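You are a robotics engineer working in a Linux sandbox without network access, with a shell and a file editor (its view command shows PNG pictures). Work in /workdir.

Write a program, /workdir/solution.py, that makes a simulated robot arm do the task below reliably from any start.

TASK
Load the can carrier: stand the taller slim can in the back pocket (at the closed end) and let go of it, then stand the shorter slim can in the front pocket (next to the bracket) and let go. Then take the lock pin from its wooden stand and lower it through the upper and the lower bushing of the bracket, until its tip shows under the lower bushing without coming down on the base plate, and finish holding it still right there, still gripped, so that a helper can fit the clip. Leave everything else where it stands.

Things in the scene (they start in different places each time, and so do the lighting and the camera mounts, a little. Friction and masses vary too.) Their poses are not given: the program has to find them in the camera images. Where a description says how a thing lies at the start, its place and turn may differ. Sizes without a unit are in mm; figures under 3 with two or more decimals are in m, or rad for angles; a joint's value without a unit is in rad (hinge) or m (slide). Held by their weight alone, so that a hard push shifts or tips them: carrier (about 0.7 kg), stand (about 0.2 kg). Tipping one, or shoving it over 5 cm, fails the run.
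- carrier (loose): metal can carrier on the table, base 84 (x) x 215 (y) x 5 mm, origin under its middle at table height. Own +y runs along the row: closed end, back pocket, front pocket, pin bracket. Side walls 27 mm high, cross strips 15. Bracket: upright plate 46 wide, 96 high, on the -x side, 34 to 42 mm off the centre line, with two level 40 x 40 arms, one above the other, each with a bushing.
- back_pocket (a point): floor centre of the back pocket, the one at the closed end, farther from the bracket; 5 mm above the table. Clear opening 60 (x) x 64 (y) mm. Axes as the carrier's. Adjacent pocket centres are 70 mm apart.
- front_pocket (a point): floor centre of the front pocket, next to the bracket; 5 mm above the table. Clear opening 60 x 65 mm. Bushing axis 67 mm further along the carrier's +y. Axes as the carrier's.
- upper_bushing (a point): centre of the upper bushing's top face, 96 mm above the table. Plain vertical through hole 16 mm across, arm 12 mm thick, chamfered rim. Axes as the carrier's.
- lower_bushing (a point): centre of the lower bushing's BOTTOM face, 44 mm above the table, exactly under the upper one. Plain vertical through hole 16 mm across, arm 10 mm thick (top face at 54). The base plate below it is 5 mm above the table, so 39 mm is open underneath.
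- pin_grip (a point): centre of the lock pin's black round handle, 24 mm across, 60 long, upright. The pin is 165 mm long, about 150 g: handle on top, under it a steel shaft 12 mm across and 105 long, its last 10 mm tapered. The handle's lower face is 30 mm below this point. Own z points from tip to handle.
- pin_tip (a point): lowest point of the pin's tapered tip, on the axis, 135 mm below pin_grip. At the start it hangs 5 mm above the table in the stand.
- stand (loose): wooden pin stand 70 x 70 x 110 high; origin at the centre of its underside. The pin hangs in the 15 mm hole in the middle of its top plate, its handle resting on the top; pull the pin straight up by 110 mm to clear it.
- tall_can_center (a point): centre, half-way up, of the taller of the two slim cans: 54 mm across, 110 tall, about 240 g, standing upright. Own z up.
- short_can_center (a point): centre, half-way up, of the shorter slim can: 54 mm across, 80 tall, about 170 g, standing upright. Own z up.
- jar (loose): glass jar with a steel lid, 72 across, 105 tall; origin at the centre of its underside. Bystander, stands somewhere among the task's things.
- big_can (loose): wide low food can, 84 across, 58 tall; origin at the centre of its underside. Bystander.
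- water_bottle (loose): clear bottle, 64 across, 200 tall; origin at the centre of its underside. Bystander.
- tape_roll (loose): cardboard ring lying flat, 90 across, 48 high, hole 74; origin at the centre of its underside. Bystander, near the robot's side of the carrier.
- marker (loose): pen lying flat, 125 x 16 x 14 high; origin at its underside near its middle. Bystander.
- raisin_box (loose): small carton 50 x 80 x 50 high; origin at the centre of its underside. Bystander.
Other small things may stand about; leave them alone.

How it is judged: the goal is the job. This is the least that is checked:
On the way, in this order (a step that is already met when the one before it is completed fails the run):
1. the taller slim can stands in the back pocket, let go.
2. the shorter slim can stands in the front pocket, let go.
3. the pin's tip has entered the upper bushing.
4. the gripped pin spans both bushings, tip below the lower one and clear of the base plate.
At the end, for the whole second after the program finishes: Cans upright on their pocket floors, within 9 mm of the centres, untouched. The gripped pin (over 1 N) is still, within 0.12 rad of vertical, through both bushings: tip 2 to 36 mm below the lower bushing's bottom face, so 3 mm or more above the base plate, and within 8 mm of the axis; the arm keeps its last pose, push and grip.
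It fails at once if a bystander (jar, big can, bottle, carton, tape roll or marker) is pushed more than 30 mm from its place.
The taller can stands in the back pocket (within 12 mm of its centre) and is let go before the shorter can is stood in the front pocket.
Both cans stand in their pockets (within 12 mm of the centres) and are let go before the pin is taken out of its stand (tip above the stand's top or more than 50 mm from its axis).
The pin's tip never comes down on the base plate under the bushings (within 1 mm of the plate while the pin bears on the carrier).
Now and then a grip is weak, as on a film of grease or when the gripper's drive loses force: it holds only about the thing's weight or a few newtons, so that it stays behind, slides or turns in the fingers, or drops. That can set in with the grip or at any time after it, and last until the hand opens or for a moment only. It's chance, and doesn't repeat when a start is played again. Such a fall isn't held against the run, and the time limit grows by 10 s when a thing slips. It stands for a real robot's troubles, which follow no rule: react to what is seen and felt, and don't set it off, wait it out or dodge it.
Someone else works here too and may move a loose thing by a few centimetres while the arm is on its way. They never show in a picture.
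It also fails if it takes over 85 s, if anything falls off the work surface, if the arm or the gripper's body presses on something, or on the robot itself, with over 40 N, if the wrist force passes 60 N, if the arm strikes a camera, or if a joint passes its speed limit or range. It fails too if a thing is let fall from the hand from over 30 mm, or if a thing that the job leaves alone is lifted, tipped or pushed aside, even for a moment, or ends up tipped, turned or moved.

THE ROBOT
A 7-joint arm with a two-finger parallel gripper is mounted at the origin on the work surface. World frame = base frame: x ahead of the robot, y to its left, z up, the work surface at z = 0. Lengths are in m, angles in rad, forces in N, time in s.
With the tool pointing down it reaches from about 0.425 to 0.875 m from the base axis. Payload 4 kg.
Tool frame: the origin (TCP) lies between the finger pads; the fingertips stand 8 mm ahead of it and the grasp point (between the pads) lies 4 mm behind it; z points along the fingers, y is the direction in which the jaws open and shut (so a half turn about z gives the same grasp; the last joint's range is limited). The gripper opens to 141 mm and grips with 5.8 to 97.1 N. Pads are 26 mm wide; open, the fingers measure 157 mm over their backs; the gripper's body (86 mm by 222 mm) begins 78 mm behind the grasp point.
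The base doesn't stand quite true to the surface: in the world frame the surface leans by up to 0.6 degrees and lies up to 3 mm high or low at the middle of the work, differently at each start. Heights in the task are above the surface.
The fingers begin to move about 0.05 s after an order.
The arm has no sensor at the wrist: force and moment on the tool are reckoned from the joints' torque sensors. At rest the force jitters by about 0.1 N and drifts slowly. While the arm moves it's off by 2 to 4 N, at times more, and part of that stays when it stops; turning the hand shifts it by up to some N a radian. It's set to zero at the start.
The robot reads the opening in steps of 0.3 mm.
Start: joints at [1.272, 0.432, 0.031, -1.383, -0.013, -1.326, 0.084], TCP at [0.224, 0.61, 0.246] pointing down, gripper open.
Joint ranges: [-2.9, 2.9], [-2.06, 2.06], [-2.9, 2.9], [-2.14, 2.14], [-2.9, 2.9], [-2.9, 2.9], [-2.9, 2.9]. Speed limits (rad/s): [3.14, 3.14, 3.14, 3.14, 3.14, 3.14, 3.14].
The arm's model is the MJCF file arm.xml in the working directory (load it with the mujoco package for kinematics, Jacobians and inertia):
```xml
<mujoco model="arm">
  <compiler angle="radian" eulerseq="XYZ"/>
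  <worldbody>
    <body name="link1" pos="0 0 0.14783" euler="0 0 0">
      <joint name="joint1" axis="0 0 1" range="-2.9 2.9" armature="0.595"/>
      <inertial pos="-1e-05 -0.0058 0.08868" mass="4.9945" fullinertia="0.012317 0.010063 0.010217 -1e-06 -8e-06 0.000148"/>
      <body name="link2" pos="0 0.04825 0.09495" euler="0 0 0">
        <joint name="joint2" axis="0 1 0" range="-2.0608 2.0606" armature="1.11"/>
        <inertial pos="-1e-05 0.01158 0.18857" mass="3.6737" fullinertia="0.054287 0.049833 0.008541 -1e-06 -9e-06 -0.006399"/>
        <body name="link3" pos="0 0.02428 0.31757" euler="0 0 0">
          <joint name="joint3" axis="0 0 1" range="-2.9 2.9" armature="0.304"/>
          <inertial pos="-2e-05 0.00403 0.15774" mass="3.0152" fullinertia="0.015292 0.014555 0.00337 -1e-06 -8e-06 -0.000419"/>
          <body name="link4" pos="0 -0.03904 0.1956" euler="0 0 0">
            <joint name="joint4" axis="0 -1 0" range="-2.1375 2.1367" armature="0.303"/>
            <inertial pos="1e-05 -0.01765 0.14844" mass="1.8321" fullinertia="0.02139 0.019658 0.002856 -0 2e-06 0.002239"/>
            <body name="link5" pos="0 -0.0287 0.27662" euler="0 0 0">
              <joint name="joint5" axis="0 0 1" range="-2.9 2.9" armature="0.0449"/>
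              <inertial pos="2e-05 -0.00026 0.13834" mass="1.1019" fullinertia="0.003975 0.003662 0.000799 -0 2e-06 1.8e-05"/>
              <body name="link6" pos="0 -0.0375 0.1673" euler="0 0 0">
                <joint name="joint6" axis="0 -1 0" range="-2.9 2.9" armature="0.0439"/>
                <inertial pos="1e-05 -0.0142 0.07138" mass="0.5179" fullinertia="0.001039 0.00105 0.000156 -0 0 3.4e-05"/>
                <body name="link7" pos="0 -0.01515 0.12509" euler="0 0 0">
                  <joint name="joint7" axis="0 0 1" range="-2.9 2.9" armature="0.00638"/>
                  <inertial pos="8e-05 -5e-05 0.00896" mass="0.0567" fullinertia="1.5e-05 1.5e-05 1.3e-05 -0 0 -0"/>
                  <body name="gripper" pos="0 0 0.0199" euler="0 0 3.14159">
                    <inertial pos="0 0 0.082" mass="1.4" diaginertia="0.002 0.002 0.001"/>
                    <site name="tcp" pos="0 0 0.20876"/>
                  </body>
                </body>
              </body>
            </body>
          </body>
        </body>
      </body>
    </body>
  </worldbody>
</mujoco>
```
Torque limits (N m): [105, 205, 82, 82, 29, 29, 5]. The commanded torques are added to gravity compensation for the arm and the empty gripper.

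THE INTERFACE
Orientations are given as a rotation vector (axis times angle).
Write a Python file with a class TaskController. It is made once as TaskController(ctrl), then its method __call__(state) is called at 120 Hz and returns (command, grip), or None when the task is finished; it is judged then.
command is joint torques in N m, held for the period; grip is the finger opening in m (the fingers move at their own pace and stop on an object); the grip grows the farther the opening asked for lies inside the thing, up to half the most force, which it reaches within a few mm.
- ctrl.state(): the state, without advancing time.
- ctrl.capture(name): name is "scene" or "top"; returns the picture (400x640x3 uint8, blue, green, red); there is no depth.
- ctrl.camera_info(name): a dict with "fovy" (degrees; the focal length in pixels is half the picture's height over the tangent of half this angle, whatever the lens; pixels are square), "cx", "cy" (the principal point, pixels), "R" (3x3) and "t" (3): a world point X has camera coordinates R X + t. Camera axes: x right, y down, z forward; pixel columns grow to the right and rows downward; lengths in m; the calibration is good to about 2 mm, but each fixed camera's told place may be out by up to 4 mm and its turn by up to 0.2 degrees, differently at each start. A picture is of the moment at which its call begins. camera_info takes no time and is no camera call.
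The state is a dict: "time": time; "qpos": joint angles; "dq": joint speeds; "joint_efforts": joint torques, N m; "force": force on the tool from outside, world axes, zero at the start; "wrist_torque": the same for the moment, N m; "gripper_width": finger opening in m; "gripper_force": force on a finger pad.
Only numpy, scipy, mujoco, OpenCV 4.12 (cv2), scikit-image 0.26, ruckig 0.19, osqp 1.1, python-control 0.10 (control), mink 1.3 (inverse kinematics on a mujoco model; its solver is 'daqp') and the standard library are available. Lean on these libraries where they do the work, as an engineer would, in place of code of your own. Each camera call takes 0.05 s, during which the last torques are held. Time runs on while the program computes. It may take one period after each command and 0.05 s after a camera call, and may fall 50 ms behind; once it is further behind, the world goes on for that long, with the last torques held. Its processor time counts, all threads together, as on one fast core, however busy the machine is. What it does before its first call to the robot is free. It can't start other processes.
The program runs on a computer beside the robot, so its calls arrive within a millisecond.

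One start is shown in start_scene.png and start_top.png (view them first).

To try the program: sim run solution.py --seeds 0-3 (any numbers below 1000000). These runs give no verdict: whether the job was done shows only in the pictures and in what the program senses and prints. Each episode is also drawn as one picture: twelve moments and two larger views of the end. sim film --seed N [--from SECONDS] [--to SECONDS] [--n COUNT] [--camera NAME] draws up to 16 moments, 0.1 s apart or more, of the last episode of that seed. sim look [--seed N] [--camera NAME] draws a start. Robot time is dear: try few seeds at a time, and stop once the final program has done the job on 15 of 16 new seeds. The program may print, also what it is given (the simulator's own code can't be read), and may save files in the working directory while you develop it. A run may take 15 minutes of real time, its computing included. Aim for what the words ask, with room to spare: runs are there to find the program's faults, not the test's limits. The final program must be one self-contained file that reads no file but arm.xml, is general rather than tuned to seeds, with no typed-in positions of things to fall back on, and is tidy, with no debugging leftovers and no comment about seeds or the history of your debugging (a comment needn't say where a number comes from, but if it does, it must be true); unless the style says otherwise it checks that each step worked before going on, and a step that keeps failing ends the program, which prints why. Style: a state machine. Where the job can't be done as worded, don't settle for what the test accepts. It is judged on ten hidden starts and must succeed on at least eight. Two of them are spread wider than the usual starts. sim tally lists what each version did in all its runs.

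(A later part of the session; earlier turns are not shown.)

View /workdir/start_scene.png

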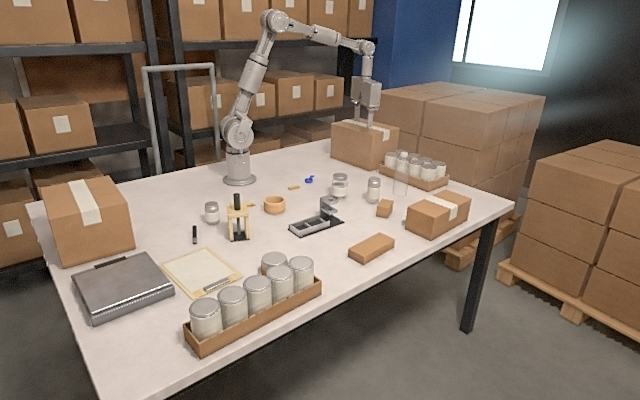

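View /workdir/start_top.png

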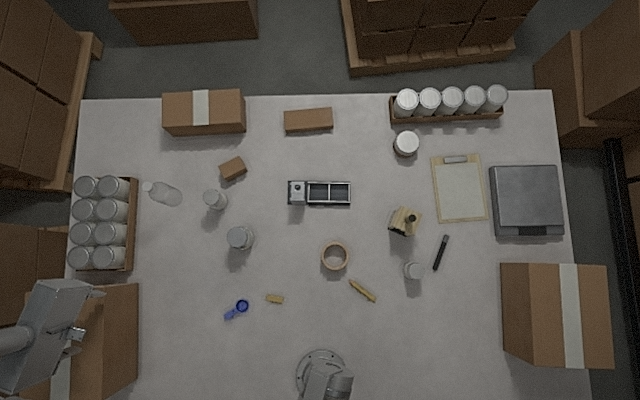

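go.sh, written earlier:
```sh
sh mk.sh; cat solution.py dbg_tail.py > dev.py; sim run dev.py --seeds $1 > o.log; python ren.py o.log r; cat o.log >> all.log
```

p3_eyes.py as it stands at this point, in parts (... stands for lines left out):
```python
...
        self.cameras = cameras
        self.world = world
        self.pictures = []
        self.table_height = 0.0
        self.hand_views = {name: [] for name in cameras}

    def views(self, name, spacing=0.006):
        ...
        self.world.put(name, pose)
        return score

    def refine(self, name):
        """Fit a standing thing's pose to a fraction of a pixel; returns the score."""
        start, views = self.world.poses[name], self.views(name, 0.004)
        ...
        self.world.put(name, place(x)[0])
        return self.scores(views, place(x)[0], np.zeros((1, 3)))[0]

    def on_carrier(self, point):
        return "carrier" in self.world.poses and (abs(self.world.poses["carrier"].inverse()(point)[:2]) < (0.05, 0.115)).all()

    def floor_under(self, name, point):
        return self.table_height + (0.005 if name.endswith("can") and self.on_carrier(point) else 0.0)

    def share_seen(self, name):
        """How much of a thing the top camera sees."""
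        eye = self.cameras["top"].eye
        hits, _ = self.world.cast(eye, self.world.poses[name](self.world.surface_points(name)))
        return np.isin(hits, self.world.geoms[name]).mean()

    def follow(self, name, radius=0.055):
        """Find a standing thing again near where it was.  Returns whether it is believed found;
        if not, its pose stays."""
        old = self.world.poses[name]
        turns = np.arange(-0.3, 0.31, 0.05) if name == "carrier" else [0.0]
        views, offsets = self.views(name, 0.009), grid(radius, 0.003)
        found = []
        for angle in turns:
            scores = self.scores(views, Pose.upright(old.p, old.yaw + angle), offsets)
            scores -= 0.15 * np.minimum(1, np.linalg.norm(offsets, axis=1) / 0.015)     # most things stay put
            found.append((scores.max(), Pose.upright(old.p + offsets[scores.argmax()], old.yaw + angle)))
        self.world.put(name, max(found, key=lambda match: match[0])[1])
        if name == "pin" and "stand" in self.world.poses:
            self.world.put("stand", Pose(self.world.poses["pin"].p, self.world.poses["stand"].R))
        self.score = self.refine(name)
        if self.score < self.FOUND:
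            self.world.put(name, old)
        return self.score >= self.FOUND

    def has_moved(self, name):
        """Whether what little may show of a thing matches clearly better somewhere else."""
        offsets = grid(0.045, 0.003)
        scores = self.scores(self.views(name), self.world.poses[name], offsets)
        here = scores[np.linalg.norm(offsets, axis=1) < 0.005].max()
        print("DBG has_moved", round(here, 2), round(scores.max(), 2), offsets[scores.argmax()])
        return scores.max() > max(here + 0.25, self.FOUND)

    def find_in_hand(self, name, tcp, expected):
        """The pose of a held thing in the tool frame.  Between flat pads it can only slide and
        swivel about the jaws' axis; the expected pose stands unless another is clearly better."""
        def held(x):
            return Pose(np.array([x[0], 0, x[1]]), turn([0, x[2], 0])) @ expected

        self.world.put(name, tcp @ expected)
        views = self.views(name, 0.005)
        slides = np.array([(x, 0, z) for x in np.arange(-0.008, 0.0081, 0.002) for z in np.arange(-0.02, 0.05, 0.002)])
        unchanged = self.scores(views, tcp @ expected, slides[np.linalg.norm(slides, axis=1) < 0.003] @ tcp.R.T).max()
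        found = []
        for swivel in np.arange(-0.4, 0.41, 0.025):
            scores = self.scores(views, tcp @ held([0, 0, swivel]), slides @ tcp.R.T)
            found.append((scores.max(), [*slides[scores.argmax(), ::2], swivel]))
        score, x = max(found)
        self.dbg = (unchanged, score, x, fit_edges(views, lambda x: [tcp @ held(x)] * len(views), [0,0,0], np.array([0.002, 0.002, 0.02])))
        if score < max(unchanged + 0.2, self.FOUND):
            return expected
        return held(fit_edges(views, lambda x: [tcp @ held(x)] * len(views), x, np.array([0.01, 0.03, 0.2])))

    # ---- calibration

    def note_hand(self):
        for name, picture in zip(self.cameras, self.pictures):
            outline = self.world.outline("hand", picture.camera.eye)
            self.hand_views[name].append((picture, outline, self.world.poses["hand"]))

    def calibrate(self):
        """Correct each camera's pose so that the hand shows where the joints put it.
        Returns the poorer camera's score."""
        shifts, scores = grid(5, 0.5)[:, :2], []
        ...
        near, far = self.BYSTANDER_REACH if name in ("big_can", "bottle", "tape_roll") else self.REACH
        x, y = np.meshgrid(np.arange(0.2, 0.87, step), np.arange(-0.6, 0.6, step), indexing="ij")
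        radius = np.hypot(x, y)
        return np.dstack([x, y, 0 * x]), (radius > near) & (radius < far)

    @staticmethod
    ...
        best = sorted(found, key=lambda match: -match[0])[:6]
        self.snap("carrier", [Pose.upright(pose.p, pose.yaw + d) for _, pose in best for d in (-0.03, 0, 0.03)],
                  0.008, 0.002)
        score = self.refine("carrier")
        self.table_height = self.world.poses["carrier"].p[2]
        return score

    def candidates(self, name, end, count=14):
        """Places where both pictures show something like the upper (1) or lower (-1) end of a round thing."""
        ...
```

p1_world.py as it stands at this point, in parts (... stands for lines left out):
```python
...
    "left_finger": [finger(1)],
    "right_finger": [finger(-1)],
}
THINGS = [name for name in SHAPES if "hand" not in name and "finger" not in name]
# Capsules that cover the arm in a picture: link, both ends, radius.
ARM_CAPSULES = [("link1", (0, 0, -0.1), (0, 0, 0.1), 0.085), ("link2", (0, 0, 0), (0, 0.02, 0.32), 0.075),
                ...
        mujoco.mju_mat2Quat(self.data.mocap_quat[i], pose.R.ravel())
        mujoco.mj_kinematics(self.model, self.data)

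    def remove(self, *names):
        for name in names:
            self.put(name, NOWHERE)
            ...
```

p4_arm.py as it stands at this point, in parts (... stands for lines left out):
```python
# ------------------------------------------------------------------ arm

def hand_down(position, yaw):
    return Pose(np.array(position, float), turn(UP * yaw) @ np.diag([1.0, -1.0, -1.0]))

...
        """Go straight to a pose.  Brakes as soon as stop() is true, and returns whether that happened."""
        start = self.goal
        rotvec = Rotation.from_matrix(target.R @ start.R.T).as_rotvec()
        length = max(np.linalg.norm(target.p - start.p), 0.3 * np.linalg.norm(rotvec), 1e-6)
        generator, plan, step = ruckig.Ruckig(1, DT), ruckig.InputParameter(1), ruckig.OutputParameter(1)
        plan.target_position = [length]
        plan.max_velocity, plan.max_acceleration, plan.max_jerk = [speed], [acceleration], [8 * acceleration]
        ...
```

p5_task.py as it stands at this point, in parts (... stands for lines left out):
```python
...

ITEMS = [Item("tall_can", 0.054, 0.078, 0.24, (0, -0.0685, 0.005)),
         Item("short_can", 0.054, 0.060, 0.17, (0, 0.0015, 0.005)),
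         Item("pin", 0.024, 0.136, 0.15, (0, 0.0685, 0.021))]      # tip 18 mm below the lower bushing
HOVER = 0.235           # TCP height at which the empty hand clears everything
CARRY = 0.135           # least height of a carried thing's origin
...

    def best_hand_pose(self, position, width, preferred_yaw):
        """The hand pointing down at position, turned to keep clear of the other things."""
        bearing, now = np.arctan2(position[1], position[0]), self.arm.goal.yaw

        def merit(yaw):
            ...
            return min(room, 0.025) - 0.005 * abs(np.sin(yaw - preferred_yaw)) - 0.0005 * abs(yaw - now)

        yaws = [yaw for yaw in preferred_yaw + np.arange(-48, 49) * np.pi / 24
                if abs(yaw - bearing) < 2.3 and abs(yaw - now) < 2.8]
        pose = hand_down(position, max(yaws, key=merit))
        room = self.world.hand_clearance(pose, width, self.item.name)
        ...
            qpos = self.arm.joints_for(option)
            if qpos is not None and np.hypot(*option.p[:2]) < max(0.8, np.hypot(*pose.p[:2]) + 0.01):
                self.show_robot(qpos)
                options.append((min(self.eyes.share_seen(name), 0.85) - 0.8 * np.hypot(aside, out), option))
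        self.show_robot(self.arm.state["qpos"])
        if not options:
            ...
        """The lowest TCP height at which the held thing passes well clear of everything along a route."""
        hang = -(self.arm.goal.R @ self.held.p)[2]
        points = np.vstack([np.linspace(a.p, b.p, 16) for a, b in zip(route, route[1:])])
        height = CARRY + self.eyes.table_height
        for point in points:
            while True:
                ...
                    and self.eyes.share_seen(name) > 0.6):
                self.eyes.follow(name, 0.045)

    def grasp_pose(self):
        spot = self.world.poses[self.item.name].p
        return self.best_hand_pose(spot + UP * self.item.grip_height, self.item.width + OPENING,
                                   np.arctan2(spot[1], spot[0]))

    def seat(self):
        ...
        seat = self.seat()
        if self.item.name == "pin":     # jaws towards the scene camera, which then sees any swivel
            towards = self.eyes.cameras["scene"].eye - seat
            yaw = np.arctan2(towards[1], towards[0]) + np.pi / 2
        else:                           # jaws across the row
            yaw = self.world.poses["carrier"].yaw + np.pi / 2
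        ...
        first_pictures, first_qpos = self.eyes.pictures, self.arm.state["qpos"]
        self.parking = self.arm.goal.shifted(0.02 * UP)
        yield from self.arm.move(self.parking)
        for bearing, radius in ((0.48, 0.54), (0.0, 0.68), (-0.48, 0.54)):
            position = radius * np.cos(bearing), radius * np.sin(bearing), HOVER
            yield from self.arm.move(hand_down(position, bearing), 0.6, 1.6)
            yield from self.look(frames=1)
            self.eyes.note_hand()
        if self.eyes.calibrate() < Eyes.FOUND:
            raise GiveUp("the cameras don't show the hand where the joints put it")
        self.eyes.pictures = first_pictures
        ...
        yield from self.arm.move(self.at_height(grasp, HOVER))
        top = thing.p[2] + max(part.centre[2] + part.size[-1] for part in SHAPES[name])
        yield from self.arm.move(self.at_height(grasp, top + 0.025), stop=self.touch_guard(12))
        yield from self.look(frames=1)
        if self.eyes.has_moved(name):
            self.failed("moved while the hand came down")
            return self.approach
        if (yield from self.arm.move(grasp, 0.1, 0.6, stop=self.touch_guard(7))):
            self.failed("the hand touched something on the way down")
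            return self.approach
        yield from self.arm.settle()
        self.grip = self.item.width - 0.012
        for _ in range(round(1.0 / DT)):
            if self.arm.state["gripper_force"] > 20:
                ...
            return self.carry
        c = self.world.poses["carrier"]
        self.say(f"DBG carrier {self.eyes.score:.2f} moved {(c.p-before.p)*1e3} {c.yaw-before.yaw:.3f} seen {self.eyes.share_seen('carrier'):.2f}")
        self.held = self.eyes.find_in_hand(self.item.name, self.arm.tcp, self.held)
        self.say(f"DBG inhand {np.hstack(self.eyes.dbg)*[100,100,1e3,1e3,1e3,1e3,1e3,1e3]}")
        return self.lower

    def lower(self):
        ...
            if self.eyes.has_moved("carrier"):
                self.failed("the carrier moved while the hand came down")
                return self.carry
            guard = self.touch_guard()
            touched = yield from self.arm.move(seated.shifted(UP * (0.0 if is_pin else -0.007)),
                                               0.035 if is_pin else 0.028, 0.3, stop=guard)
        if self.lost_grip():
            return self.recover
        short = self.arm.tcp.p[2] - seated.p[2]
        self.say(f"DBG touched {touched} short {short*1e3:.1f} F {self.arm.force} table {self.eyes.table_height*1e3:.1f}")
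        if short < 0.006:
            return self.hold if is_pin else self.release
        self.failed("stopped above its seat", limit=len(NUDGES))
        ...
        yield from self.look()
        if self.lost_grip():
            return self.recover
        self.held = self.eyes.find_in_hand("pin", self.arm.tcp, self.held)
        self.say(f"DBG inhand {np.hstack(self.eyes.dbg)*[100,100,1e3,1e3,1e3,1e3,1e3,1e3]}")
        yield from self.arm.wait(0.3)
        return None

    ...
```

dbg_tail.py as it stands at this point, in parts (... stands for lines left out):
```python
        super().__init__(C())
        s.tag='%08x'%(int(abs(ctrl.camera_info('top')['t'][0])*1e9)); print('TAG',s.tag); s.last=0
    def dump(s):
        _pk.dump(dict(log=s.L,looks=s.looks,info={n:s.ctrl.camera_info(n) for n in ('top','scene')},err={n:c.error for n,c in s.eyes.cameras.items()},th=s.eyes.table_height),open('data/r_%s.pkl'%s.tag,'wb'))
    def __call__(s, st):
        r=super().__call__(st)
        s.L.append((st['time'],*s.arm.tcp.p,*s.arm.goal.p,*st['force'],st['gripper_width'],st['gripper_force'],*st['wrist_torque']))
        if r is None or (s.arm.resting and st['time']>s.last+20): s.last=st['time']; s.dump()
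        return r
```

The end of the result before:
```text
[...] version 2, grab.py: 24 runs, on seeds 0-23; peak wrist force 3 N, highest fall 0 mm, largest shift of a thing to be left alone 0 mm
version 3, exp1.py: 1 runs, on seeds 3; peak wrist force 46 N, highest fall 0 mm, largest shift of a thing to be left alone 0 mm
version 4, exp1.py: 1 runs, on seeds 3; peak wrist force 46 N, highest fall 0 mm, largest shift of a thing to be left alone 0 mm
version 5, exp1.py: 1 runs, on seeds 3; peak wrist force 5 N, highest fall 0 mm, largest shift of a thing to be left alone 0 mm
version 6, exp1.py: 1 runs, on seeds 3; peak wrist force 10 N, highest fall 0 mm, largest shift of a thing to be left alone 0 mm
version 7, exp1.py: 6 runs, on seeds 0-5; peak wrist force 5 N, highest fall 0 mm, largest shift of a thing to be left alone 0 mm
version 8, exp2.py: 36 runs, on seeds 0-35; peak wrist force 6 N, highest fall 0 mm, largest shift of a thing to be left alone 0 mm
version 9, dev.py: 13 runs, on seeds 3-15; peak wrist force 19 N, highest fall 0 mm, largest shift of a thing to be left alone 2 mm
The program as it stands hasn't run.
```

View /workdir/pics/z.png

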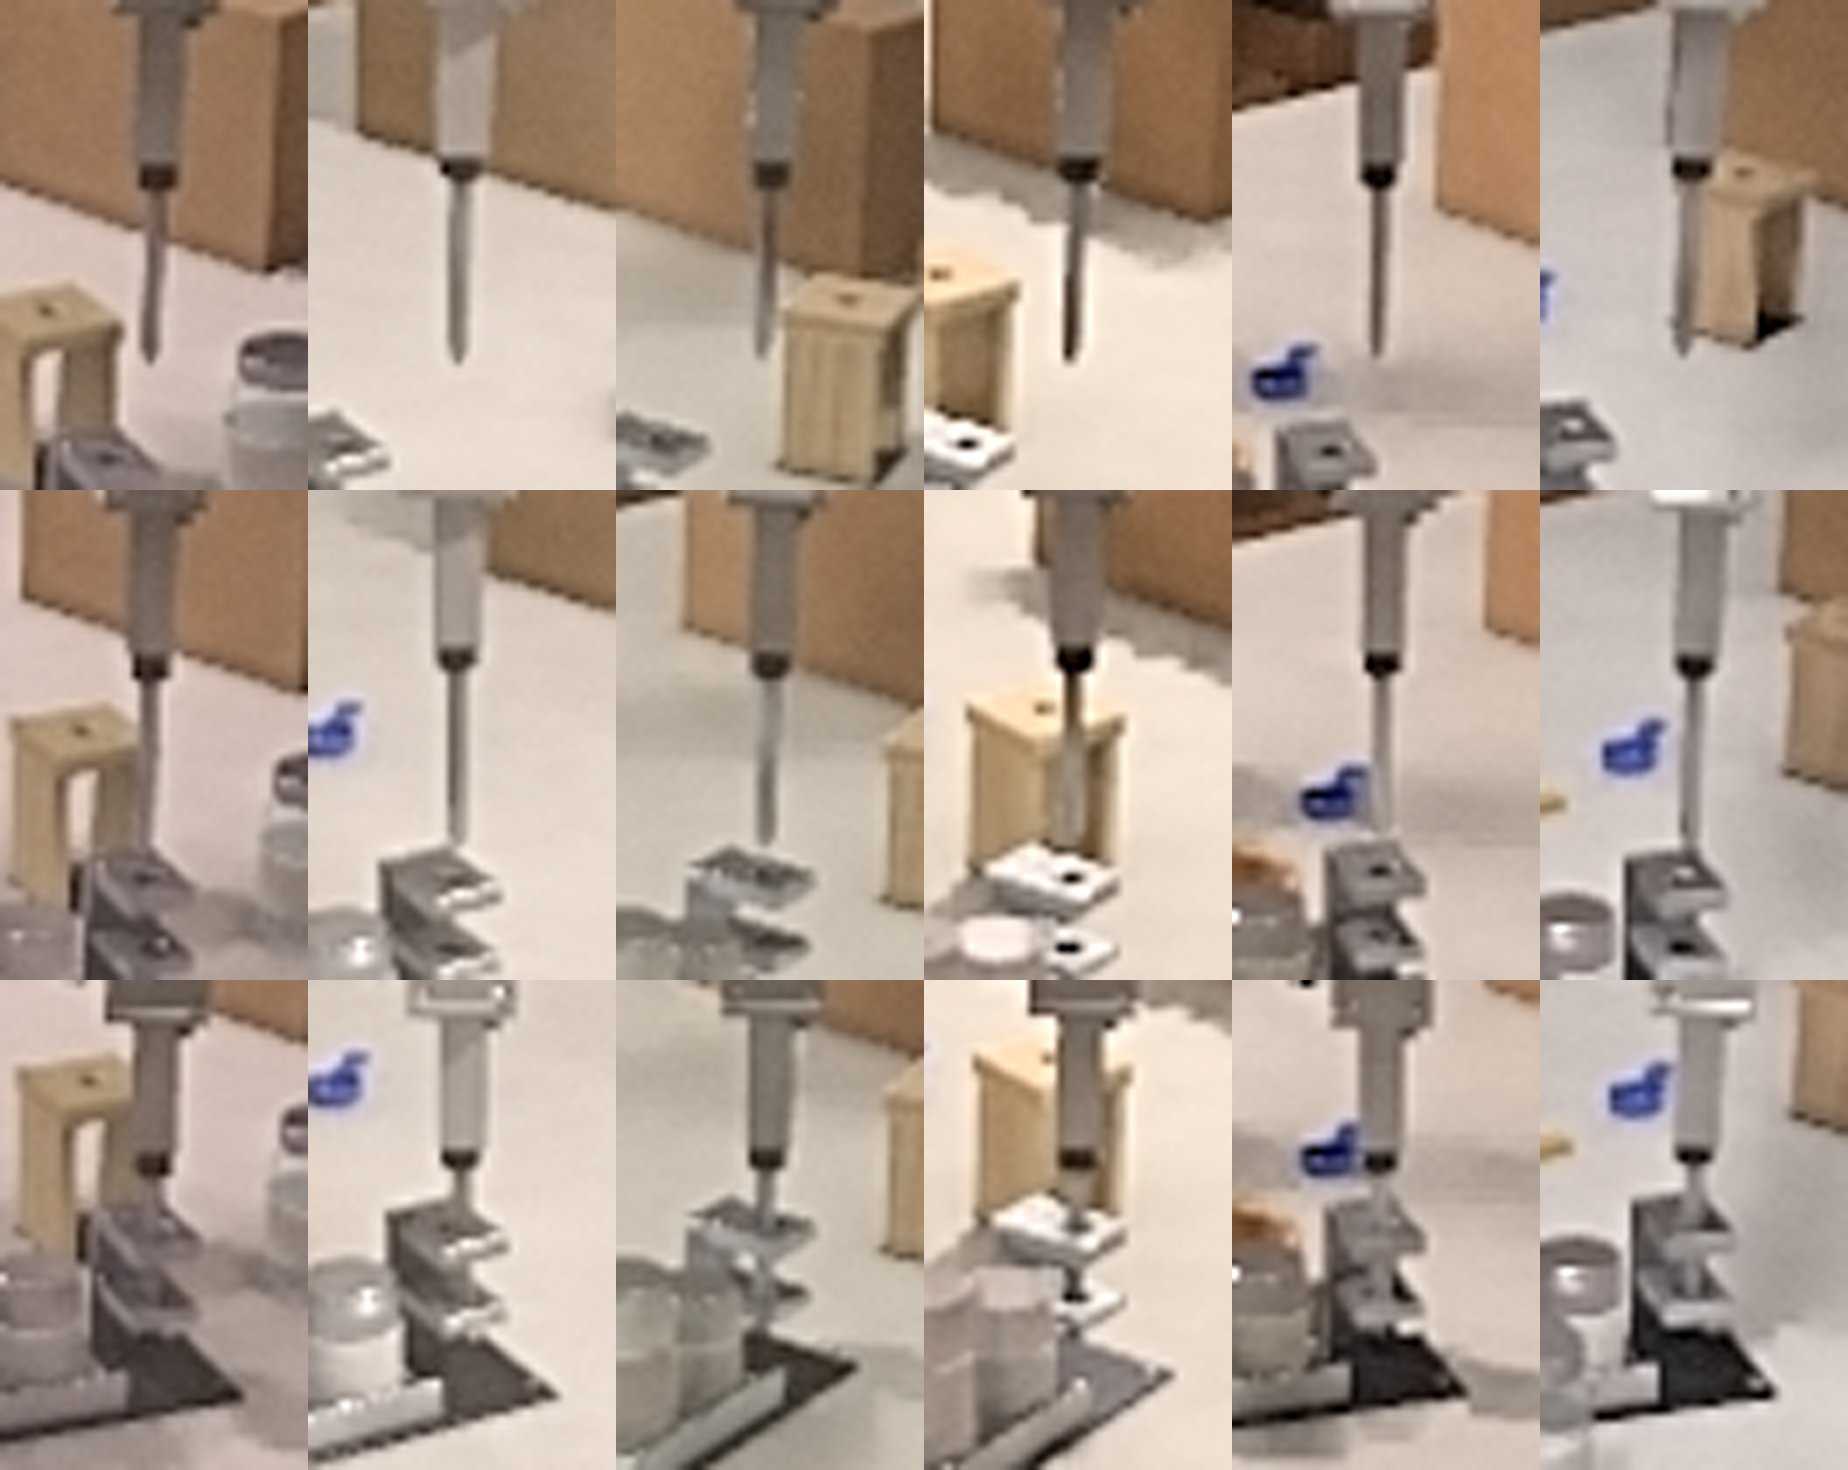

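```bash
cd /workdir; python - <<'E'
t=open('p3_eyes.py').read()
a=t.index("    def refine");b=t.index("    def on_carrier")
t=t[:a]+'''    def fit(self, views, place, steps, spread):
        """The parameters of place(x) that match best: three shifts, then a turn.  steps gives the
        values to try for each, spread how far each is expected from zero.  Returns score and pose."""
        shifts = np.array(list(itertools.product(*steps[:3])))
        axes = np.array([place(np.eye(4)[i]).p - place(np.zeros(4)).p for i in range(3)])
        doubt = np.minimum(0.03 * ((shifts / spread[:3]) ** 2).sum(1), 0.15)
        found = []
        for angle in steps[3]:
            scores = self.scores(views, place(np.array([0, 0, 0, angle])), shifts @ axes) - doubt
            found.append((scores.max() - min(0.03 * (angle / spread[3]) ** 2, 0.15), [*shifts[scores.argmax()], angle]))
        x = np.array(max(found)[1])
        pose = place(fit_edges(views, lambda x: [place(x)] * len(views), x, np.maximum(spread, abs(x))))
        return self.scores(views, pose, np.zeros((1, 3)))[0], pose

    def refine(self, name):
        """Fit the pose of a thing that rests on the table to a fraction of a pixel; returns the score."""
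        start, views = self.world.poses[name], self.views(name, 0.004)
        if not views:
            return 0.0
        both = min(len(outline.points) for _, outline in views) > 20 and len(views) == 2
        spread = np.array([0.01, 0.01, 0.004 if both else 0.001, 0.05 if name in ("carrier", "stand") else 1e-6])
        steps = [ticks(0.004, 0.002), ticks(0.004, 0.002), ticks(0.006 if both else 0, 0.002), [0]]
        score, pose = self.fit(views, lambda x: Pose(start.p + x[:3], turn(UP * x[3]) @ start.R), steps, spread)
        self.world.put(name, pose)
        return score

'''+t[b:]
a=t.index("    def floor_under");b=t.index("    def share_seen")
t=t[:a]+t[b:]
a=t.index("    def follow");b=t.index("    # ---- calibration")
t=t[:a]+'''    def follow(self, name, radius=0.055):
        """Find a standing thing again near where it was.  Returns whether it is believed found;
        if not, its pose stays."""
        old = self.world.poses[name]
        views, offsets = self.views(name, 0.009), grid(radius, 0.003)
        doubt = 0.15 * np.minimum(1, np.linalg.norm(offsets, axis=1) / 0.015)       # most things stay put
        found = []
        for angle in ticks(0.3 if name == "carrier" else 0, 0.05):
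            scores = self.scores(views, Pose.upright(old.p, old.yaw + angle), offsets) - doubt
            found.append((scores.max(), Pose.upright(old.p + offsets[scores.argmax()], old.yaw + angle)))
        riders = {"pin": ["stand"], "carrier": [can for can in CANS if can in self.world.poses
                                                and self.on_carrier(self.world.poses[can].p)]}.get(name, [])
        self.world.move(name, max(found, key=lambda match: match[0])[1], riders)
        self.score = score = self.refine(name)
        # The scene camera alone is poor at depth: it is believed only about a clear move.
        unmoved = np.linalg.norm(self.world.poses[name].p - old.p) < 0.01 and name != "carrier"
        if score < self.FOUND or unmoved and self.share_seen(name) < 0.5:
            self.world.move(name, old, riders)
        return score >= self.FOUND

    def has_moved(self, name):
        """Whether what shows of a thing matches clearly better somewhere else."""
        offsets = grid(0.045, 0.003)
        scores = self.scores(self.views(name), self.world.poses[name], offsets)
        here = scores[np.linalg.norm(offsets, axis=1) < 0.005].max()
        print("DBG has_moved", round(here, 2), round(scores.max(), 2), [len(o.points) for _,o in self.views(name)])
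        return scores.max() > max(here + 0.25, self.FOUND)

    def in_sight(self, name):
        """Whether enough of a thing shows to notice a move."""
        return sum(len(outline.points) for _, outline in self.views(name)) > 25

    def find_in_hand(self, name, expected):
        """Score and tool-frame pose of a held thing, which between flat pads can only slide and
        swivel about the jaws' axis."""
        tcp = self.world.poses["hand"]

        def place(x):
            return tcp @ Pose(x[:3] * [1, 0, 1], turn([0, x[3], 0])) @ expected

        self.world.put(name, tcp @ expected)
        steps = [ticks(0.008, 0.002), [0], np.arange(-0.02, 0.045, 0.002), ticks(0.4, 0.025)]
        score, pose = self.fit(self.views(name, 0.005), place, steps, np.array([0.003, 1, 0.004, 0.015]))
        return score, tcp.inverse() @ pose

    def pin_sag(self):
        """How much lower than believed the held pin hangs, from the end of its black handle."""
        picture, pin = self.pictures[1], self.world.poses["pin"]
        near_side = 0.012 * unit(pin.inverse()(picture.camera.eye) * [1, 1, 0])
        sags = np.arange(-0.016, 0.034, 0.0005)
        points = near_side + np.outer(0.110 - sags, UP)
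        lines = points + np.outer([-0.25, 0, 0.25], np.cross(UP, near_side))[:, None]
        level = np.log(picture.sample(picture.colour, picture.camera.project(pin(lines))).mean((0, 2)) + 10)
        return sags[6 + np.argmax(level[12:] - level[:-12])]

'''+t[b:]
t=t.replace("        self.table_height = 0.0\n","").replace('''        score = self.refine("carrier")
        self.table_height = self.world.poses["carrier"].p[2]
        return score
''','''        return self.refine("carrier")
''')
t=t.replace("        return np.dstack([x, y, 0 * x]),",'''        height = self.world.poses["carrier"].p[2] if "carrier" in self.world.poses else 0.0
        return np.dstack([x, y, 0 * x + height]),''')
open('p3_eyes.py','w').write(t)

t=open('p2_vision.py').read()
a=t.index("def grid")
t=t[:a]+'''def ticks(limit, step):
    count = round(limit / step)
    return step * np.arange(-count, count + 1)


def grid(radius, step):
    """Level offsets that fill a disc."""
    offsets = np.array(list(itertools.product(ticks(radius, step), ticks(radius, step), [0.0])))
    return offsets[np.linalg.norm(offsets, axis=1) <= radius * 1.05]


'''
open('p2_vision.py','w').write(t)

t=open('p1_world.py').read()
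t=t.replace("    def remove(self",'''    def move(self, name, pose, riders):
        """Put a thing somewhere else, together with what goes along with it."""
        change = pose @ self.poses[name].inverse()
        for moved in (name, *riders):
            self.put(moved, change @ self.poses[moved])

    def remove(self''')
t=t.replace("THINGS = [",'CANS = ("tall_can", "short_can")\nTHINGS = [')
open('p1_world.py','w').write(t)

t=open('p4_arm.py').read()
t=t.replace("        length = max(np.linalg.norm(target.p - start.p), 0.3 * np.linalg.norm(rotvec), 1e-6)\n","""        swing = UP * (bearing(target.p) - bearing(start.p))     # the wrist has to undo the base's turn
        length = max(np.linalg.norm(target.p - start.p), 0.38 * np.linalg.norm(rotvec - swing),
                     0.42 * abs(swing[2]), 1e-6)
""")
t=t.replace("def hand_down",'''def bearing(point):
    return np.arctan2(point[1], point[0])


def hand_down''')
open('p4_arm.py','w').write(t)

t=open('p5_task.py').read()
t=t.replace("0.024, 0.136","0.024, 0.138")
t=t.replace("CARRY + self.eyes.table_height",'CARRY + self.world.poses["carrier"].p[2]').replace(" table {self.eyes.table_height*1e3:.1f}","")
t=t.replace("bearing, now = np.arctan2(position[1], position[0]), self.arm.goal.yaw","now = self.arm.goal.yaw").replace("abs(yaw - bearing) <","abs(yaw - bearing(position)) <")
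t=t.replace("np.arctan2(spot[1], spot[0]))","bearing(spot))").replace("np.arctan2(towards[1], towards[0])","bearing(towards)")
t=t.replace("for bearing, radius in","for angle, radius in").replace("np.cos(bearing), radius * np.sin(bearing)","np.cos(angle), radius * np.sin(angle)").replace("hand_down(position, bearing)","hand_down(position, angle)")
t=t.replace("0.85) - 0.8 * np.hypot(aside, out)","0.85) - 0.8 * np.hypot(aside, out)")
t=t.replace('''        self.held = self.eyes.find_in_hand(self.item.name, self.arm.tcp, self.held)
        self.say(f"DBG inhand {np.hstack(self.eyes.dbg)*[100,100,1e3,1e3,1e3,1e3,1e3,1e3]}")
        return self.lower''','''        self.measure_hold()
        return self.lower''')
t=t.replace('''    def grasp_pose(self):''','''    def measure_hold(self):
        """Update how the thing sits in the hand, if the pictures show it well enough."""
        score, held = self.eyes.find_in_hand(self.item.name, self.held)
        d = held @ self.held.inverse()
        self.say(f"DBG inhand {score:.2f} {d.p*1e3} {Rotation.from_matrix(d.R).as_rotvec()[1]*1e3:.0f}")
        if score > Eyes.FOUND:
            self.held = held
        if self.item.name == "pin":
            self.measure_sag()

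    def measure_sag(self):
        self.show_robot(self.arm.state["qpos"])
        sag = self.eyes.pin_sag()
        self.say(f"DBG sag {sag*1e3:.1f}")
        self.held = self.held @ Pose.upright(-sag * UP)
        self.show_robot(self.arm.state["qpos"])

    def grasp_pose(self):''')
t=t.replace('''            guard = self.touch_guard()
''','''            if is_pin:
                self.measure_sag()
                seated = self.arm.goal.shifted(UP * (self.seat()[2] - self.arm.goal(self.held.p)[2]))
            guard = self.touch_guard()
''')
t=t.replace("if short < 0.006:","if short < 0.007:")
t=t.replace('''        self.held = self.eyes.find_in_hand("pin", self.arm.tcp, self.held)
        self.say(f"DBG inhand {np.hstack(self.eyes.dbg)*[100,100,1e3,1e3,1e3,1e3,1e3,1e3]}")
''','''        self.measure_sag()
''')
t=t.replace('''        yield from self.arm.settle()
        self.grip = self.item.width - 0.012''','''        yield from self.look(frames=1)
        self.eyes.has_moved(name)
        self.grip = self.item.width - 0.012''')
open('p5_task.py','w').write(t)
t=open('dbg_tail.py').read()
t=t.replace(",th=s.eyes.table_height","").replace("looks=s.looks","looks=s.looks[-60:]").replace("*st['wrist_torque']","*st['wrist_torque'],*st['dq']").replace("s.last+20","s.last+200")
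open('dbg_tail.py','w').write(t)
E
cat > sm.sh <<'E'
grep -vE ': (carry|aim|lower|grasp|release|check_can|approach|calibrate|hold|insert|descend)$|TAG|printed|drawn' o.log | sed 's/forces smoothed.*limit)//; s/DBG //; s/^ *//; s/tall_can/T/;s/short_can/S/; s/  */ /g' | awk '/^seed/{print ""} /has_moved|inhand|sag|room|held|touched|carrier [01]/{sub(/^[0-9.]+ s [TSpin]+: /,"");printf " | %s",$0;next}{printf "\n%s",$0}'
E
sh go.sh 12,16-26; sh sm.sh
```

```text


seed 12: ran (54.04 s, 2.58 s of it while the program computed)
peaks (: {'wrist_N': 11.85, 'joint_speed': 0.54}
9.9 s T: 1.14 moved [-0. 0.1 -0.1] seen 1.00 | room 29 | has_moved 1.09 1.09 [8, 84] | has_moved 1.07 1.07 [4, 84] | held [-0.3 0.5 78.5] w 0.0530 f 48.5 | carrier 1.04 moved [ 0. -0. 0.] -0.001 seen 0.94 | inhand 0.73 [ 0.4 0. -1.8] -0 | has_moved 0.89 0.89 [70, 149] | touched True short -0.7 F [ 1.7 1.8 11.7]
22.7 s T: in pocket [-0.3 0.1 -0.6] 0.93
25.9 s S: 1.10 moved [ 1.2 -0.2 0.6] seen 0.95 | room 50 | has_moved 0.95 0.95 [31, 73] | has_moved 0.93 0.93 [23, 73] | held [-0.5 -0.3 60.3] w 0.0527 f 48.5 | carrier 1.01 moved [-0.1 -0.2 -0.1] 0.000 seen 0.85 | inhand 0.78 [-3.4 -0. -1. ] 2 | has_moved 0.94 0.94 [142, 131] | touched True short 1.6 F [ 0.4 3.4 10.8]
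39.3 s S: in pocket [ 0.6 -0.9 -3.2] 0.84
41.6 s pin: 1.18 moved [ 0.5 -2.5 -0. ] seen 0.53 | room 18 | has_moved 1.15 1.15 [33] | has_moved 1.15 1.15 [33] | held [ -0.3 0.4 138.3] w 0.0231 f 48.5 | carrier 1.01 moved [-0. 0.3 -0.1] 0.002 seen 0.90 | inhand 0.77 [ 0. 0. -0.] 0 | sag -3.5 | has_moved 0.98 0.98 [237, 111] | sag 0.0 | touched False short 0.4 F [-1.2 0.2 1.1] | sag 0.0 | done: the pin is held through both bushings

seed 16: ran (53.72 s, 2.48 s of it while the program computed)
peaks (: {'wrist_N': 5.44, 'joint_speed': 0.52}; upsets: ['T was moved 20 mm at 1.9 s']
10.0 s T: 1.10 moved [20.1 -4.7 0.8] seen 0.84 | room 50 | has_moved 1.17 1.17 [34, 73] | has_moved 1.09 1.09 [25, 56] | held [-0.3 0.4 78.4] w 0.0530 f 48.6 | carrier 1.00 moved [0.3 0.4 0.3] 0.006 seen 0.59 | inhand 0.97 [-0. 0. 0.] -0 | has_moved 0.87 0.87 [118, 145] | touched True short 0.4 F [1.5 0.2 6.2]
22.7 s T: in pocket [ 1.5 -0.9 -1.4] 0.96
25.1 s S: 0.96 moved [ 0.2 -0.1 0.2] seen 1.00 | room 50 | has_moved 0.88 0.88 [35, 76] | has_moved 0.89 0.89 [27, 76] | held [-0.3 0.2 60.2] w 0.0527 f 48.6 | carrier 0.96 moved [-0.5 -0.8 -0.6] -0.011 seen 0.91 | inhand 0.93 [0. 0. 0.] -0 | has_moved 0.81 0.81 [146, 129] | touched True short 0.1 F [-2.4 6. 6.2]
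38.6 s S: in pocket [ 2.9 0.1 -2.5] 0.74
41.1 s pin: 1.15 moved [ 1. -0.6 -0.6] seen 0.73 | room 18 | has_moved 1.04 1.04 [33] | has_moved 1.04 1.04 [33] | held [ -0.6 0.4 138.4] w 0.0231 f 48.5 | carrier 0.92 moved [-0.2 0.6 -0.2] 0.005 seen 0.85 | inhand 1.26 [ 0.9 -0. 20.7] 1 | sag -0.5 | has_moved 0.9 0.9 [246, 112] | sag -0.5 | touched False short 0.4 F [-1.1 -0.2 0.7] | sag 1.0 | done: the pin is held through both bushings

seed 17: ran (63.42 s, 4.14 s of it while the program computed)
peaks (: {'wrist_N': 12.18, 'joint_speed': 0.56}
9.3 s T: 1.09 moved [-0.3 0.6 -0.2] seen 0.84 | room 50 | has_moved 0.87 0.87 [31, 78] | has_moved 0.85 0.85 [22, 68] | held [-0.3 -0.5 78.3] w 0.0530 f 48.5 | carrier 1.04 moved [ 0. 0. -0.] 0.001 seen 0.91 | inhand 1.30 [-1.1 -0. -1.5] 1 | has_moved 1.02 1.02 [157, 148] | touched True short -0.7 F [-0.9 2.9 10.5]
22.2 s T: in pocket [ 0.3 0.8 -1.4] 1.08
24.4 s S: 1.07 moved [-0. 0. 0.] seen 0.00 | room 47 | has_moved 1.03 1.03 [30, 58] | has_moved 1.12 1.12 [20, 58] | held [-0.7 -0. 60.3] w 0.0527 f 48.5
28.1 s S: recover
28.1 s S: slipped out of the fingers
28.6 s S: survey
36.3 s S: 1.12 moved [-1.5 1.7 -1.4] seen 0.50 | room 48 | has_moved 0.9 0.9 [30, 58] | has_moved 0.93 0.93 [20, 58] | held [-0.5 -0.1 60.2] w 0.0527 f 48.5 | carrier 0.91 moved [-0.2 0.2 -0.1] 0.002 seen 0.41 | inhand 0.96 [ 0. 0. -0.] 0 | has_moved 0.94 0.94 [100, 150] | touched True short -1.4 F [ 3. -2. 13.1]
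49.8 s S: in pocket [-0.1 -0.6 -0.5] 0.87
52.1 s pin: 0.99 moved [0. 0. 0.] seen 0.00 | room 19 | has_moved 1.02 1.02 [34] | has_moved 1.0 1.0 [34] | held [ -0.6 -0. 138.5] w 0.0231 f 48.5 | carrier 0.97 moved [-0.1 -0. -0. ] 0.002 seen 0.88 | inhand 0.97 [ 0.3 0. -2.8] -2 | sag -1.5 | has_moved 0.91 0.91 [206, 132] | sag 3.0 | touched False short 0.4 F [0.1 2.3 2.1] | sag 0.5 | done: the pin is held through both bushings

seed 18: ran (57.51 s, 2.52 s of it while the program computed)
peaks (: {'wrist_N': 12.06, 'joint_speed': 0.53}; upsets: ['T was moved 35 mm at 10.3 s']
9.9 s T: 0.88 moved [1.3 2.4 0.5] seen 0.92 | room 9 | has_moved 0.13 0.86 [41, 19]
11.2 s T: moved while the hand came down
12.7 s T: 0.66 moved [12. 32.7 1.1] seen 0.64 | room -11 | has_moved 0.58 0.58 [46, 38] | has_moved 0.39 0.46 [34, 29] | held [-0.4 0.1 78.5] w 0.0530 f 48.6 | carrier 0.98 moved [0.1 0.3 0. ] 0.002 seen 0.60 | inhand 1.17 [-1.8 -0. -3.5] 2 | has_moved 0.89 0.89 [95, 153] | touched True short 2.6 F [-1.5 0.7 11.3]
26.5 s T: in pocket [ 1.4 0. -1.7] 0.91
28.9 s S: 1.23 moved [-0.1 0.7 -0.7] seen 0.58 | room 50 | has_moved 1.05 1.05 [46] | has_moved 1.01 1.01 [46] | held [-0.1 -0.1 60.2] w 0.0530 f 48.5 | carrier 0.97 moved [-0.3 -0.4 -0.1] -0.004 seen 0.88 | inhand 0.98 [ 1.3 0. -2.2] 3 | has_moved 0.9 0.9 [143, 132] | touched True short 0.5 F [ 5.6 -3.5 10.5]
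43.2 s S: in pocket [-0.4 0.7 -2.7] 0.88
45.3 s pin: 1.18 moved [ 0.2 0. -0.9] seen 0.70 | room 21 | has_moved 1.11 1.11 [12, 33] | has_moved 1.03 1.03 [4, 21] | held [ -0.2 0. 138.4] w 0.0231 f 48.5 | carrier 0.95 moved [-0.1 0.4 -0.1] 0.004 seen 0.82 | inhand 1.15 [ 0. -0. -0.] 0 | sag -3.0 | has_moved 0.95 0.95 [249, 114] | sag 0.5 | touched False short 0.4 F [ 0.3 -1.4 -0.8] | sag 1.0 | done: the pin is held through both bushings

seed 19: ran (51.43 s, 3.05 s of it while the program computed)
peaks (: {'wrist_N': 10.32, 'joint_speed': 0.57}
9.2 s T: 1.05 moved [ 0.1 0.1 -0.4] seen 1.00 | room 50 | has_moved 0.83 0.83 [38, 77] | has_moved 0.98 0.98 [29, 77] | held [-0.6 0. 78.3] w 0.0530 f 48.5 | carrier 1.10 moved [-0. 0. 0.] -0.000 seen 0.98 | inhand 0.75 [ 0.9 -0. 1.1] 1 | has_moved 1.06 1.06 [80, 147] | touched True short -1.0 F [1.2 1.2 7.5]
23.6 s T: in pocket [-0.5 -0.2 -0.1] 0.81
25.7 s S: 0.91 moved [ 0.1 -0.1 -0.1] seen 1.00 | room 28 | has_moved 0.83 0.83 [38, 54] | has_moved 0.78 0.78 [30, 45] | held [-0.2 0.4 60.3] w 0.0527 f 48.6 | carrier 1.05 moved [0. 0.1 0. ] -0.000 seen 0.85 | inhand 0.93 [-0. 0. -0.] 0 | has_moved 1.05 1.05 [140, 130] | touched True short -0.6 F [1.7 3. 8. ]
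37.5 s S: in pocket [ 0.1 0.5 -1.7] 0.92
39.7 s pin: 1.13 moved [ 0.4 0.4 -0.2] seen 0.72 | room 23 | has_moved 1.05 1.05 [3, 35] | has_moved 1.04 1.04 [20] | held [ -0.6 -0.2 138.3] w 0.0231 f 48.5 | carrier 1.05 moved [0.1 0.2 0. ] -0.001 seen 0.80 | inhand 0.81 [0.8 0. 1.2] -1 | sag 0.5 | has_moved 1.05 1.05 [242, 112] | sag -1.5 | touched False short 0.4 F [ 3.1 0.9 -2.8] | sag -1.0 | done: the pin is held through both bushings

seed 20: ran (63.42 s, 4.41 s of it while the program computed)
peaks (: {'wrist_N': 12.38, 'joint_speed': 0.55}; upsets: ['T was moved 26 mm at 1.9 s']
9.9 s T: 1.16 moved [-21.2 16.5 -0.9] seen 1.00 | room 50 | has_moved 1.08 1.08 [19, 69] | has_moved 1.12 1.12 [10, 50] | held [-0.4 0. 78.3] w 0.0530 f 48.5
13.5 s T: recover
13.5 s T: slipped out of the fingers
14.0 s T: survey
20.5 s T: 1.19 moved [ 0.1 -0. -0.4] seen 1.00 | room 50 | has_moved 1.13 1.13 [19, 71] | has_moved 1.17 1.17 [11, 51] | held [-0.4 -0.1 78.3] w 0.0530 f 48.5 | carrier 1.04 moved [-0. 0. 0.1] 0.000 seen 1.00 | inhand 0.68 [-0. 0. 0.] 0 | has_moved 1.1 1.1 [129, 145] | touched True short 2.4 F [-2.1 0.7 13.1]
33.5 s T: in pocket [ 1. -1.4 1.3] 0.77
35.4 s S: 1.05 moved [0.5 0.1 0.1] seen 0.95 | room 45 | has_moved 1.12 1.12 [15, 70] | has_moved 0.86 0.86 [10, 56] | held [-0.4 0.1 60.3] w 0.0527 f 48.5 | carrier 1.03 moved [ 0.1 -0.2 0.1] -0.001 seen 0.88 | inhand 0.63 [ 3.5 -0. -4.1] 1 | has_moved 0.9 0.9 [77, 124] | touched True short 2.4 F [ 4.3 -8.1 11.2]
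48.5 s S: in pocket [-2.2 1.8 -0.7] 0.87
51.0 s pin: 1.03 moved [ 0.4 -1.2 0.3] seen 0.70 | room 19 | has_moved 0.98 0.98 [8, 34] | has_moved 1.09 1.09 [4, 34] | held [ -0.4 0. 138.3] w 0.0231 f 48.5 | carrier 0.99 moved [0. 0.4 0. ] -0.000 seen 0.84 | inhand 1.39 [ 1.1 -0. -2.7] 4 | sag 0.0 | has_moved 0.93 0.93 [179, 104] | sag -1.0 | touched False short 0.3 F [3.1 1. 1. ] | sag 1.0 | done: the pin is held through both bushings

seed 21: ran (53.16 s, 2.48 s of it while the program computed)
peaks (: {'wrist_N': 13.27, 'joint_speed': 0.53}
10.1 s T: 0.86 moved [-0.9 1.4 -0.4] seen 0.98 | room 50 | has_moved 0.84 0.84 [36, 71] | has_moved 0.78 0.78 [28, 61] | held [-0.5 -0.6 78.4] w 0.0530 f 48.5 | carrier 0.87 moved [-0. -0. 0.] 0.000 seen 1.00 | inhand 1.14 [-0.6 -0. -1.6] -1 | has_moved 0.94 0.94 [164, 127] | touched True short 0.7 F [ 0.1 -0.1 12. ]
23.2 s T: in pocket [ 1.3 -1.1 -1.7] 1.00
25.6 s S: 0.92 moved [ 0.1 0. -0. ] seen 0.98 | room 50 | has_moved 0.81 0.81 [18, 68] | has_moved 0.65 0.65 [13, 53] | held [-0.2 0.6 60.2] w 0.0527 f 48.5 | carrier 0.94 moved [ 0.4 -0. -0.3] 0.008 seen 0.58 | inhand 0.78 [-2.2 -0. 0.2] -1 | has_moved 0.91 0.91 [88, 108] | touched True short 1.1 F [-0.7 1.9 12. ]
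38.7 s S: in pocket [ 2.3 1.8 -2.4] 1.03
40.5 s pin: 1.05 moved [0. 0. 0.] seen 0.00 | room 19 | has_moved 1.21 1.21 [8, 34] | has_moved 1.16 1.16 [34] | held [ -0.3 0.3 138.2] w 0.0231 f 48.5 | carrier 0.87 moved [0.2 0.3 0.1] 0.000 seen 0.82 | inhand 1.15 [ 0. 0. -3.7] -2 | sag -0.5 | has_moved 0.76 0.76 [148, 89] | sag 1.5 | touched False short 0.5 F [1.8 1.4 1.2] | sag -2.5 | done: the pin is held through both bushings

seed 22: ran (51.35 s, 2.66 s of it while the program computed)
peaks (: {'wrist_N': 12.11, 'joint_speed': 0.52}
9.8 s T: 0.79 moved [-1.1 0.6 -0.4] seen 1.00 | room 50 | has_moved 0.85 0.85 [25, 80] | has_moved 0.77 0.8 [14, 80] | held [-0.5 -0.3 78.4] w 0.0530 f 48.6 | carrier 1.08 moved [-0.3 -0.9 -0.3] -0.000 seen 0.29 | inhand 0.42 [-1.4 -0. 2.1] -1 | has_moved 1.01 1.01 [116, 142] | touched True short -1.1 F [ 1. 1.9 11.2]
22.5 s T: in pocket [ 1.2 0.3 -1.4] 0.71
24.3 s S: 0.76 moved [-0.3 1.3 -0.5] seen 0.97 | room 33 | has_moved 0.46 0.56 [17, 70] | has_moved 0.44 0.48 [10, 62] | held [ 0.3 -0. 60.3] w 0.0530 f 48.5 | carrier 0.97 moved [ 0.5 -0. 0.4] -0.005 seen 0.89 | inhand 0.73 [-0.5 -0. -0.1] 0 | has_moved 0.93 0.93 [44, 119] | touched True short -1.8 F [-0.1 -2.2 14.1]
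37.5 s S: in pocket [ 0.7 0.6 -2.9] 0.71
39.4 s pin: 0.96 moved [ 0.4 0.8 -1.3] seen 0.70 | room 22 | has_moved 1.0 1.0 [11, 33] | has_moved 0.92 0.92 [6, 20] | held [ -0.1 0.3 138.4] w 0.0231 f 48.5 | carrier 0.99 moved [-0.1 0.6 0. ] 0.002 seen 0.84 | inhand 1.09 [-1.1 -0. -1.3] -7 | sag -0.5 | has_moved 0.99 0.99 [205, 103] | sag 0.5 | touched False short 0.4 F [-0.9 -1.7 -1.4] | sag 0.5 | done: the pin is held through both bushings

seed 23: ran (51.83 s, 2.85 s of it while the program computed)
peaks (: {'wrist_N': 5.06, 'joint_speed': 0.51}; upsets: ['T was moved 27 mm at 1.6 s']
10.1 s T: 0.81 moved [19. 15.8 0.1] seen 0.98 | room 30 | has_moved 0.79 0.79 [34, 78] | has_moved 0.66 0.66 [20, 64] | held [-0.3 -0.1 78.5] w 0.0530 f 48.5 | carrier 0.94 moved [0. 0.1 0.1] -0.000 seen 1.00 | inhand 1.06 [-0.6 -0. -2. ] -2 | has_moved 0.96 0.96 [116, 153] | touched True short -0.3 F [-1.2 1.2 4.6]
22.8 s T: in pocket [ 0.2 0.8 -0.2] 1.16
24.6 s S: 1.30 moved [0.6 0.3 0.3] seen 0.52 | room 31 | has_moved 0.58 0.58 [13, 64] | has_moved 0.4 0.44 [4, 64] | held [-0.5 -0. 60.3] w 0.0527 f 48.5 | carrier 0.93 moved [-0.3 -0.5 -0.3] -0.010 seen 0.85 | inhand 0.62 [-2.5 -0. -0.3] 3 | has_moved 0.87 0.87 [126, 134] | touched True short -1.1 F [-11.5 -2.4 6.5]
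37.6 s S: in pocket [ 0.6 -1.8 -1.9] 0.91
40.0 s pin: 1.06 moved [ 0.3 2.2 -2.1] seen 0.70 | room 20 | has_moved 1.13 1.13 [13, 35] | has_moved 1.03 1.03 [5, 10] | held [ -0.6 0. 138.5] w 0.0231 f 48.5 | carrier 0.92 moved [-0.1 0.9 -0.3] 0.005 seen 0.85 | inhand 1.04 [-0. -0. -0.] -0 | sag -1.0 | has_moved 0.9 0.9 [225, 114] | sag 0.0 | touched False short 0.4 F [0.1 0.1 0.4] | sag -0.5 | done: the pin is held through both bushings

seed 24: ran (66.49 s, 4.34 s of it while the program computed)
peaks (: {'wrist_N': 10.81, 'joint_speed': 0.53}; upsets: ['T was moved 35 mm at 7.6 s']
8.9 s T: 1.06 moved [-30. -15.6 -0. ] seen 0.00
8.9 s T: moved out of the top camera's sight
10.3 s T: 0.91 moved [-0.2 0.8 -0.5] seen 1.00 | room 46 | has_moved 0.98 0.98 [15, 65] | has_moved 0.81 0.81 [65] | held [-0.1 -0.3 78.3] w 0.0530 f 48.5
14.7 s T: recover
14.7 s T: slipped out of the fingers
15.2 s T: survey
23.2 s T: 0.99 moved [0. 0. 0.] seen 0.00 | room 45 | has_moved 0.89 0.89 [14, 65] | has_moved 0.75 0.75 [65] | held [-0.2 -0.1 78.3] w 0.0530 f 48.5 | carrier 1.04 moved [ 0. -0.1 0. ] -0.000 seen 1.00 | inhand 0.66 [-1.2 0. -2.4] -7 | has_moved 1.1 1.1 [68, 145] | touched True short 2.4 F [ 2.2 1.7 12.6]
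36.5 s T: in pocket [-3.9 5.3 2.1] 0.65
38.7 s S: 0.75 moved [-0.3 -0.2 -1.7] seen 1.00 | room 38 | has_moved 0.78 0.78 [76] | has_moved 0.95 0.95 [76] | held [-0.4 -0. 60.3] w 0.0527 f 48.5 | carrier 1.07 moved [ 0.1 1.1 -0. ] -0.003 seen 0.98 | inhand 0.78 [-0.6 0. 29.1] -2 | has_moved 0.97 0.97 [135, 125] | touched False short -6.7 F [ 3.3 -0.1 -0.2]
52.6 s S: in pocket [-2.8 1.3 -4.3] 0.89
54.5 s pin: 0.82 moved [ 0.2 -0.3 0.1] seen 0.70 | room 22 | has_moved 0.97 0.97 [13, 35] | has_moved 0.98 0.98 [6, 20] | held [ -0.4 -0.1 138.4] w 0.0231 f 48.5 | carrier 1.04 moved [-0. 1.8 -0.1] -0.000 seen 0.93 | inhand 0.95 [-0. -0. -0.] -0 | sag -1.0 | has_moved 1.01 1.01 [233, 105] | sag -3.0 | touched False short 0.3 F [-1.2 -0.6 1. ] | sag 1.0 | done: the pin is held through both bushings

seed 25: ran (51.79 s, 2.46 s of it while the program computed)
peaks (: {'wrist_N': 9.0, 'joint_speed': 0.54}
9.8 s T: 1.02 moved [ 0.1 -0.2 0.4] seen 0.97 | room 50 | has_moved 0.89 0.89 [37, 83] | has_moved 0.89 0.89 [25, 83] | held [-0.3 -0.1 78.3] w 0.0530 f 48.5 | carrier 0.89 moved [ 0. -0.4 0.1] -0.001 seen 0.85 | inhand 0.59 [0. 0. 0.] -0 | has_moved 1.06 1.06 [98, 140] | touched True short -0.3 F [-0.4 1.8 10.9]
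23.0 s T: in pocket [ 0.6 0.1 -1.5] 1.25
25.0 s S: 1.00 moved [-0. 0.1 -0.1] seen 1.00 | room 50 | has_moved 0.89 0.89 [39, 69] | has_moved 0.84 0.84 [30, 59] | held [-0.4 -0.5 60.4] w 0.0527 f 48.5 | carrier 0.95 moved [-0.5 0.4 -0.6] -0.007 seen 0.89 | inhand 0.79 [-1.6 -0. -1.7] -0 | has_moved 0.76 0.76 [69, 121] | touched True short 0.3 F [-2.8 -0.1 11.3]
37.9 s S: in pocket [ 0.9 1.5 -2.3] 0.97
39.8 s pin: 1.07 moved [-0.6 -0.1 -1.7] seen 0.70 | room 18 | has_moved 1.15 1.15 [9, 34] | has_moved 1.03 1.03 [2, 23] | held [ -0.4 0. 138.4] w 0.0231 f 48.5 | carrier 0.93 moved [ 0. 0.6 -0. ] 0.001 seen 0.82 | inhand 1.15 [-0.3 -0. -3. ] -3 | sag 0.5 | has_moved 0.85 0.85 [201, 104] | sag -2.0 | touched False short 0.4 F [-1.6 1.2 1.9] | sag 1.0 | done: the pin is held through both bushings

seed 26: ran (66.15 s, 4.58 s of it while the program computed)
peaks (: {'wrist_N': 12.67, 'joint_speed': 0.58}
9.9 s T: 0.88 moved [-0.2 0. -0.3] seen 1.00 | room 28 | has_moved 0.82 0.82 [35, 78] | has_moved 0.87 0.87 [23, 67] | held [-0.6 1. 78.3] w 0.0530 f 48.5 | carrier 1.06 moved [-0. 0.1 0.1] 0.001 seen 1.00 | inhand 0.83 [-0.3 -0. -2.3] 4 | has_moved 1.1 1.1 [175, 122] | touched True short -0.4 F [-0.2 2.5 11.2]
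23.5 s T: in pocket [ 1.2 -0.1 -0.4] 0.87
25.8 s S: 0.81 moved [ 0.6 -0.5 0.1] seen 0.82 | room 50 | has_moved 0.81 0.81 [20, 67] | has_moved 0.61 0.61 [14, 49] | held [-0.7 0.1 60.3] w 0.0527 f 48.5
29.0 s S: recover
29.0 s S: slipped out of the fingers
29.5 s S: survey
35.8 s S: 0.84 moved [ 4.1 -4.9 1.8] seen 0.95 | room 50 | has_moved 0.79 0.79 [21, 67] | has_moved 0.67 0.67 [14, 49] | held [-0.8 -0.1 60.3] w 0.0527 f 48.5 | carrier 1.08 moved [ 0.1 0.2 -0.1] 0.001 seen 0.80 | inhand 0.66 [-2.1 0. 0.5] 1 | has_moved 1.02 1.02 [59, 123] | touched True short 0.1 F [ 1. 1.7 10.7]
49.7 s S: in pocket [-0.6 3.6 -2.6] 0.88
52.1 s pin: 1.17 moved [-0. 0. 0.] seen 0.30 | room 22 | has_moved 0.95 0.95 [10, 33] | has_moved 0.99 0.99 [4, 33] | held [ -0.9 0.2 138.3] w 0.0231 f 48.5 | carrier 1.01 moved [ 0.1 -0.6 -0.1] -0.002 seen 0.91 | inhand 1.30 [ 1.5 -0. -1.8] 4 | sag -2.0 | has_moved 0.99 0.99 [163, 101] | sag 0.5 | touched False short 0.3 F [-1.5 0.3 -0.3] | sag 0.5 | done: the pin is held through both bushings
12 run
```

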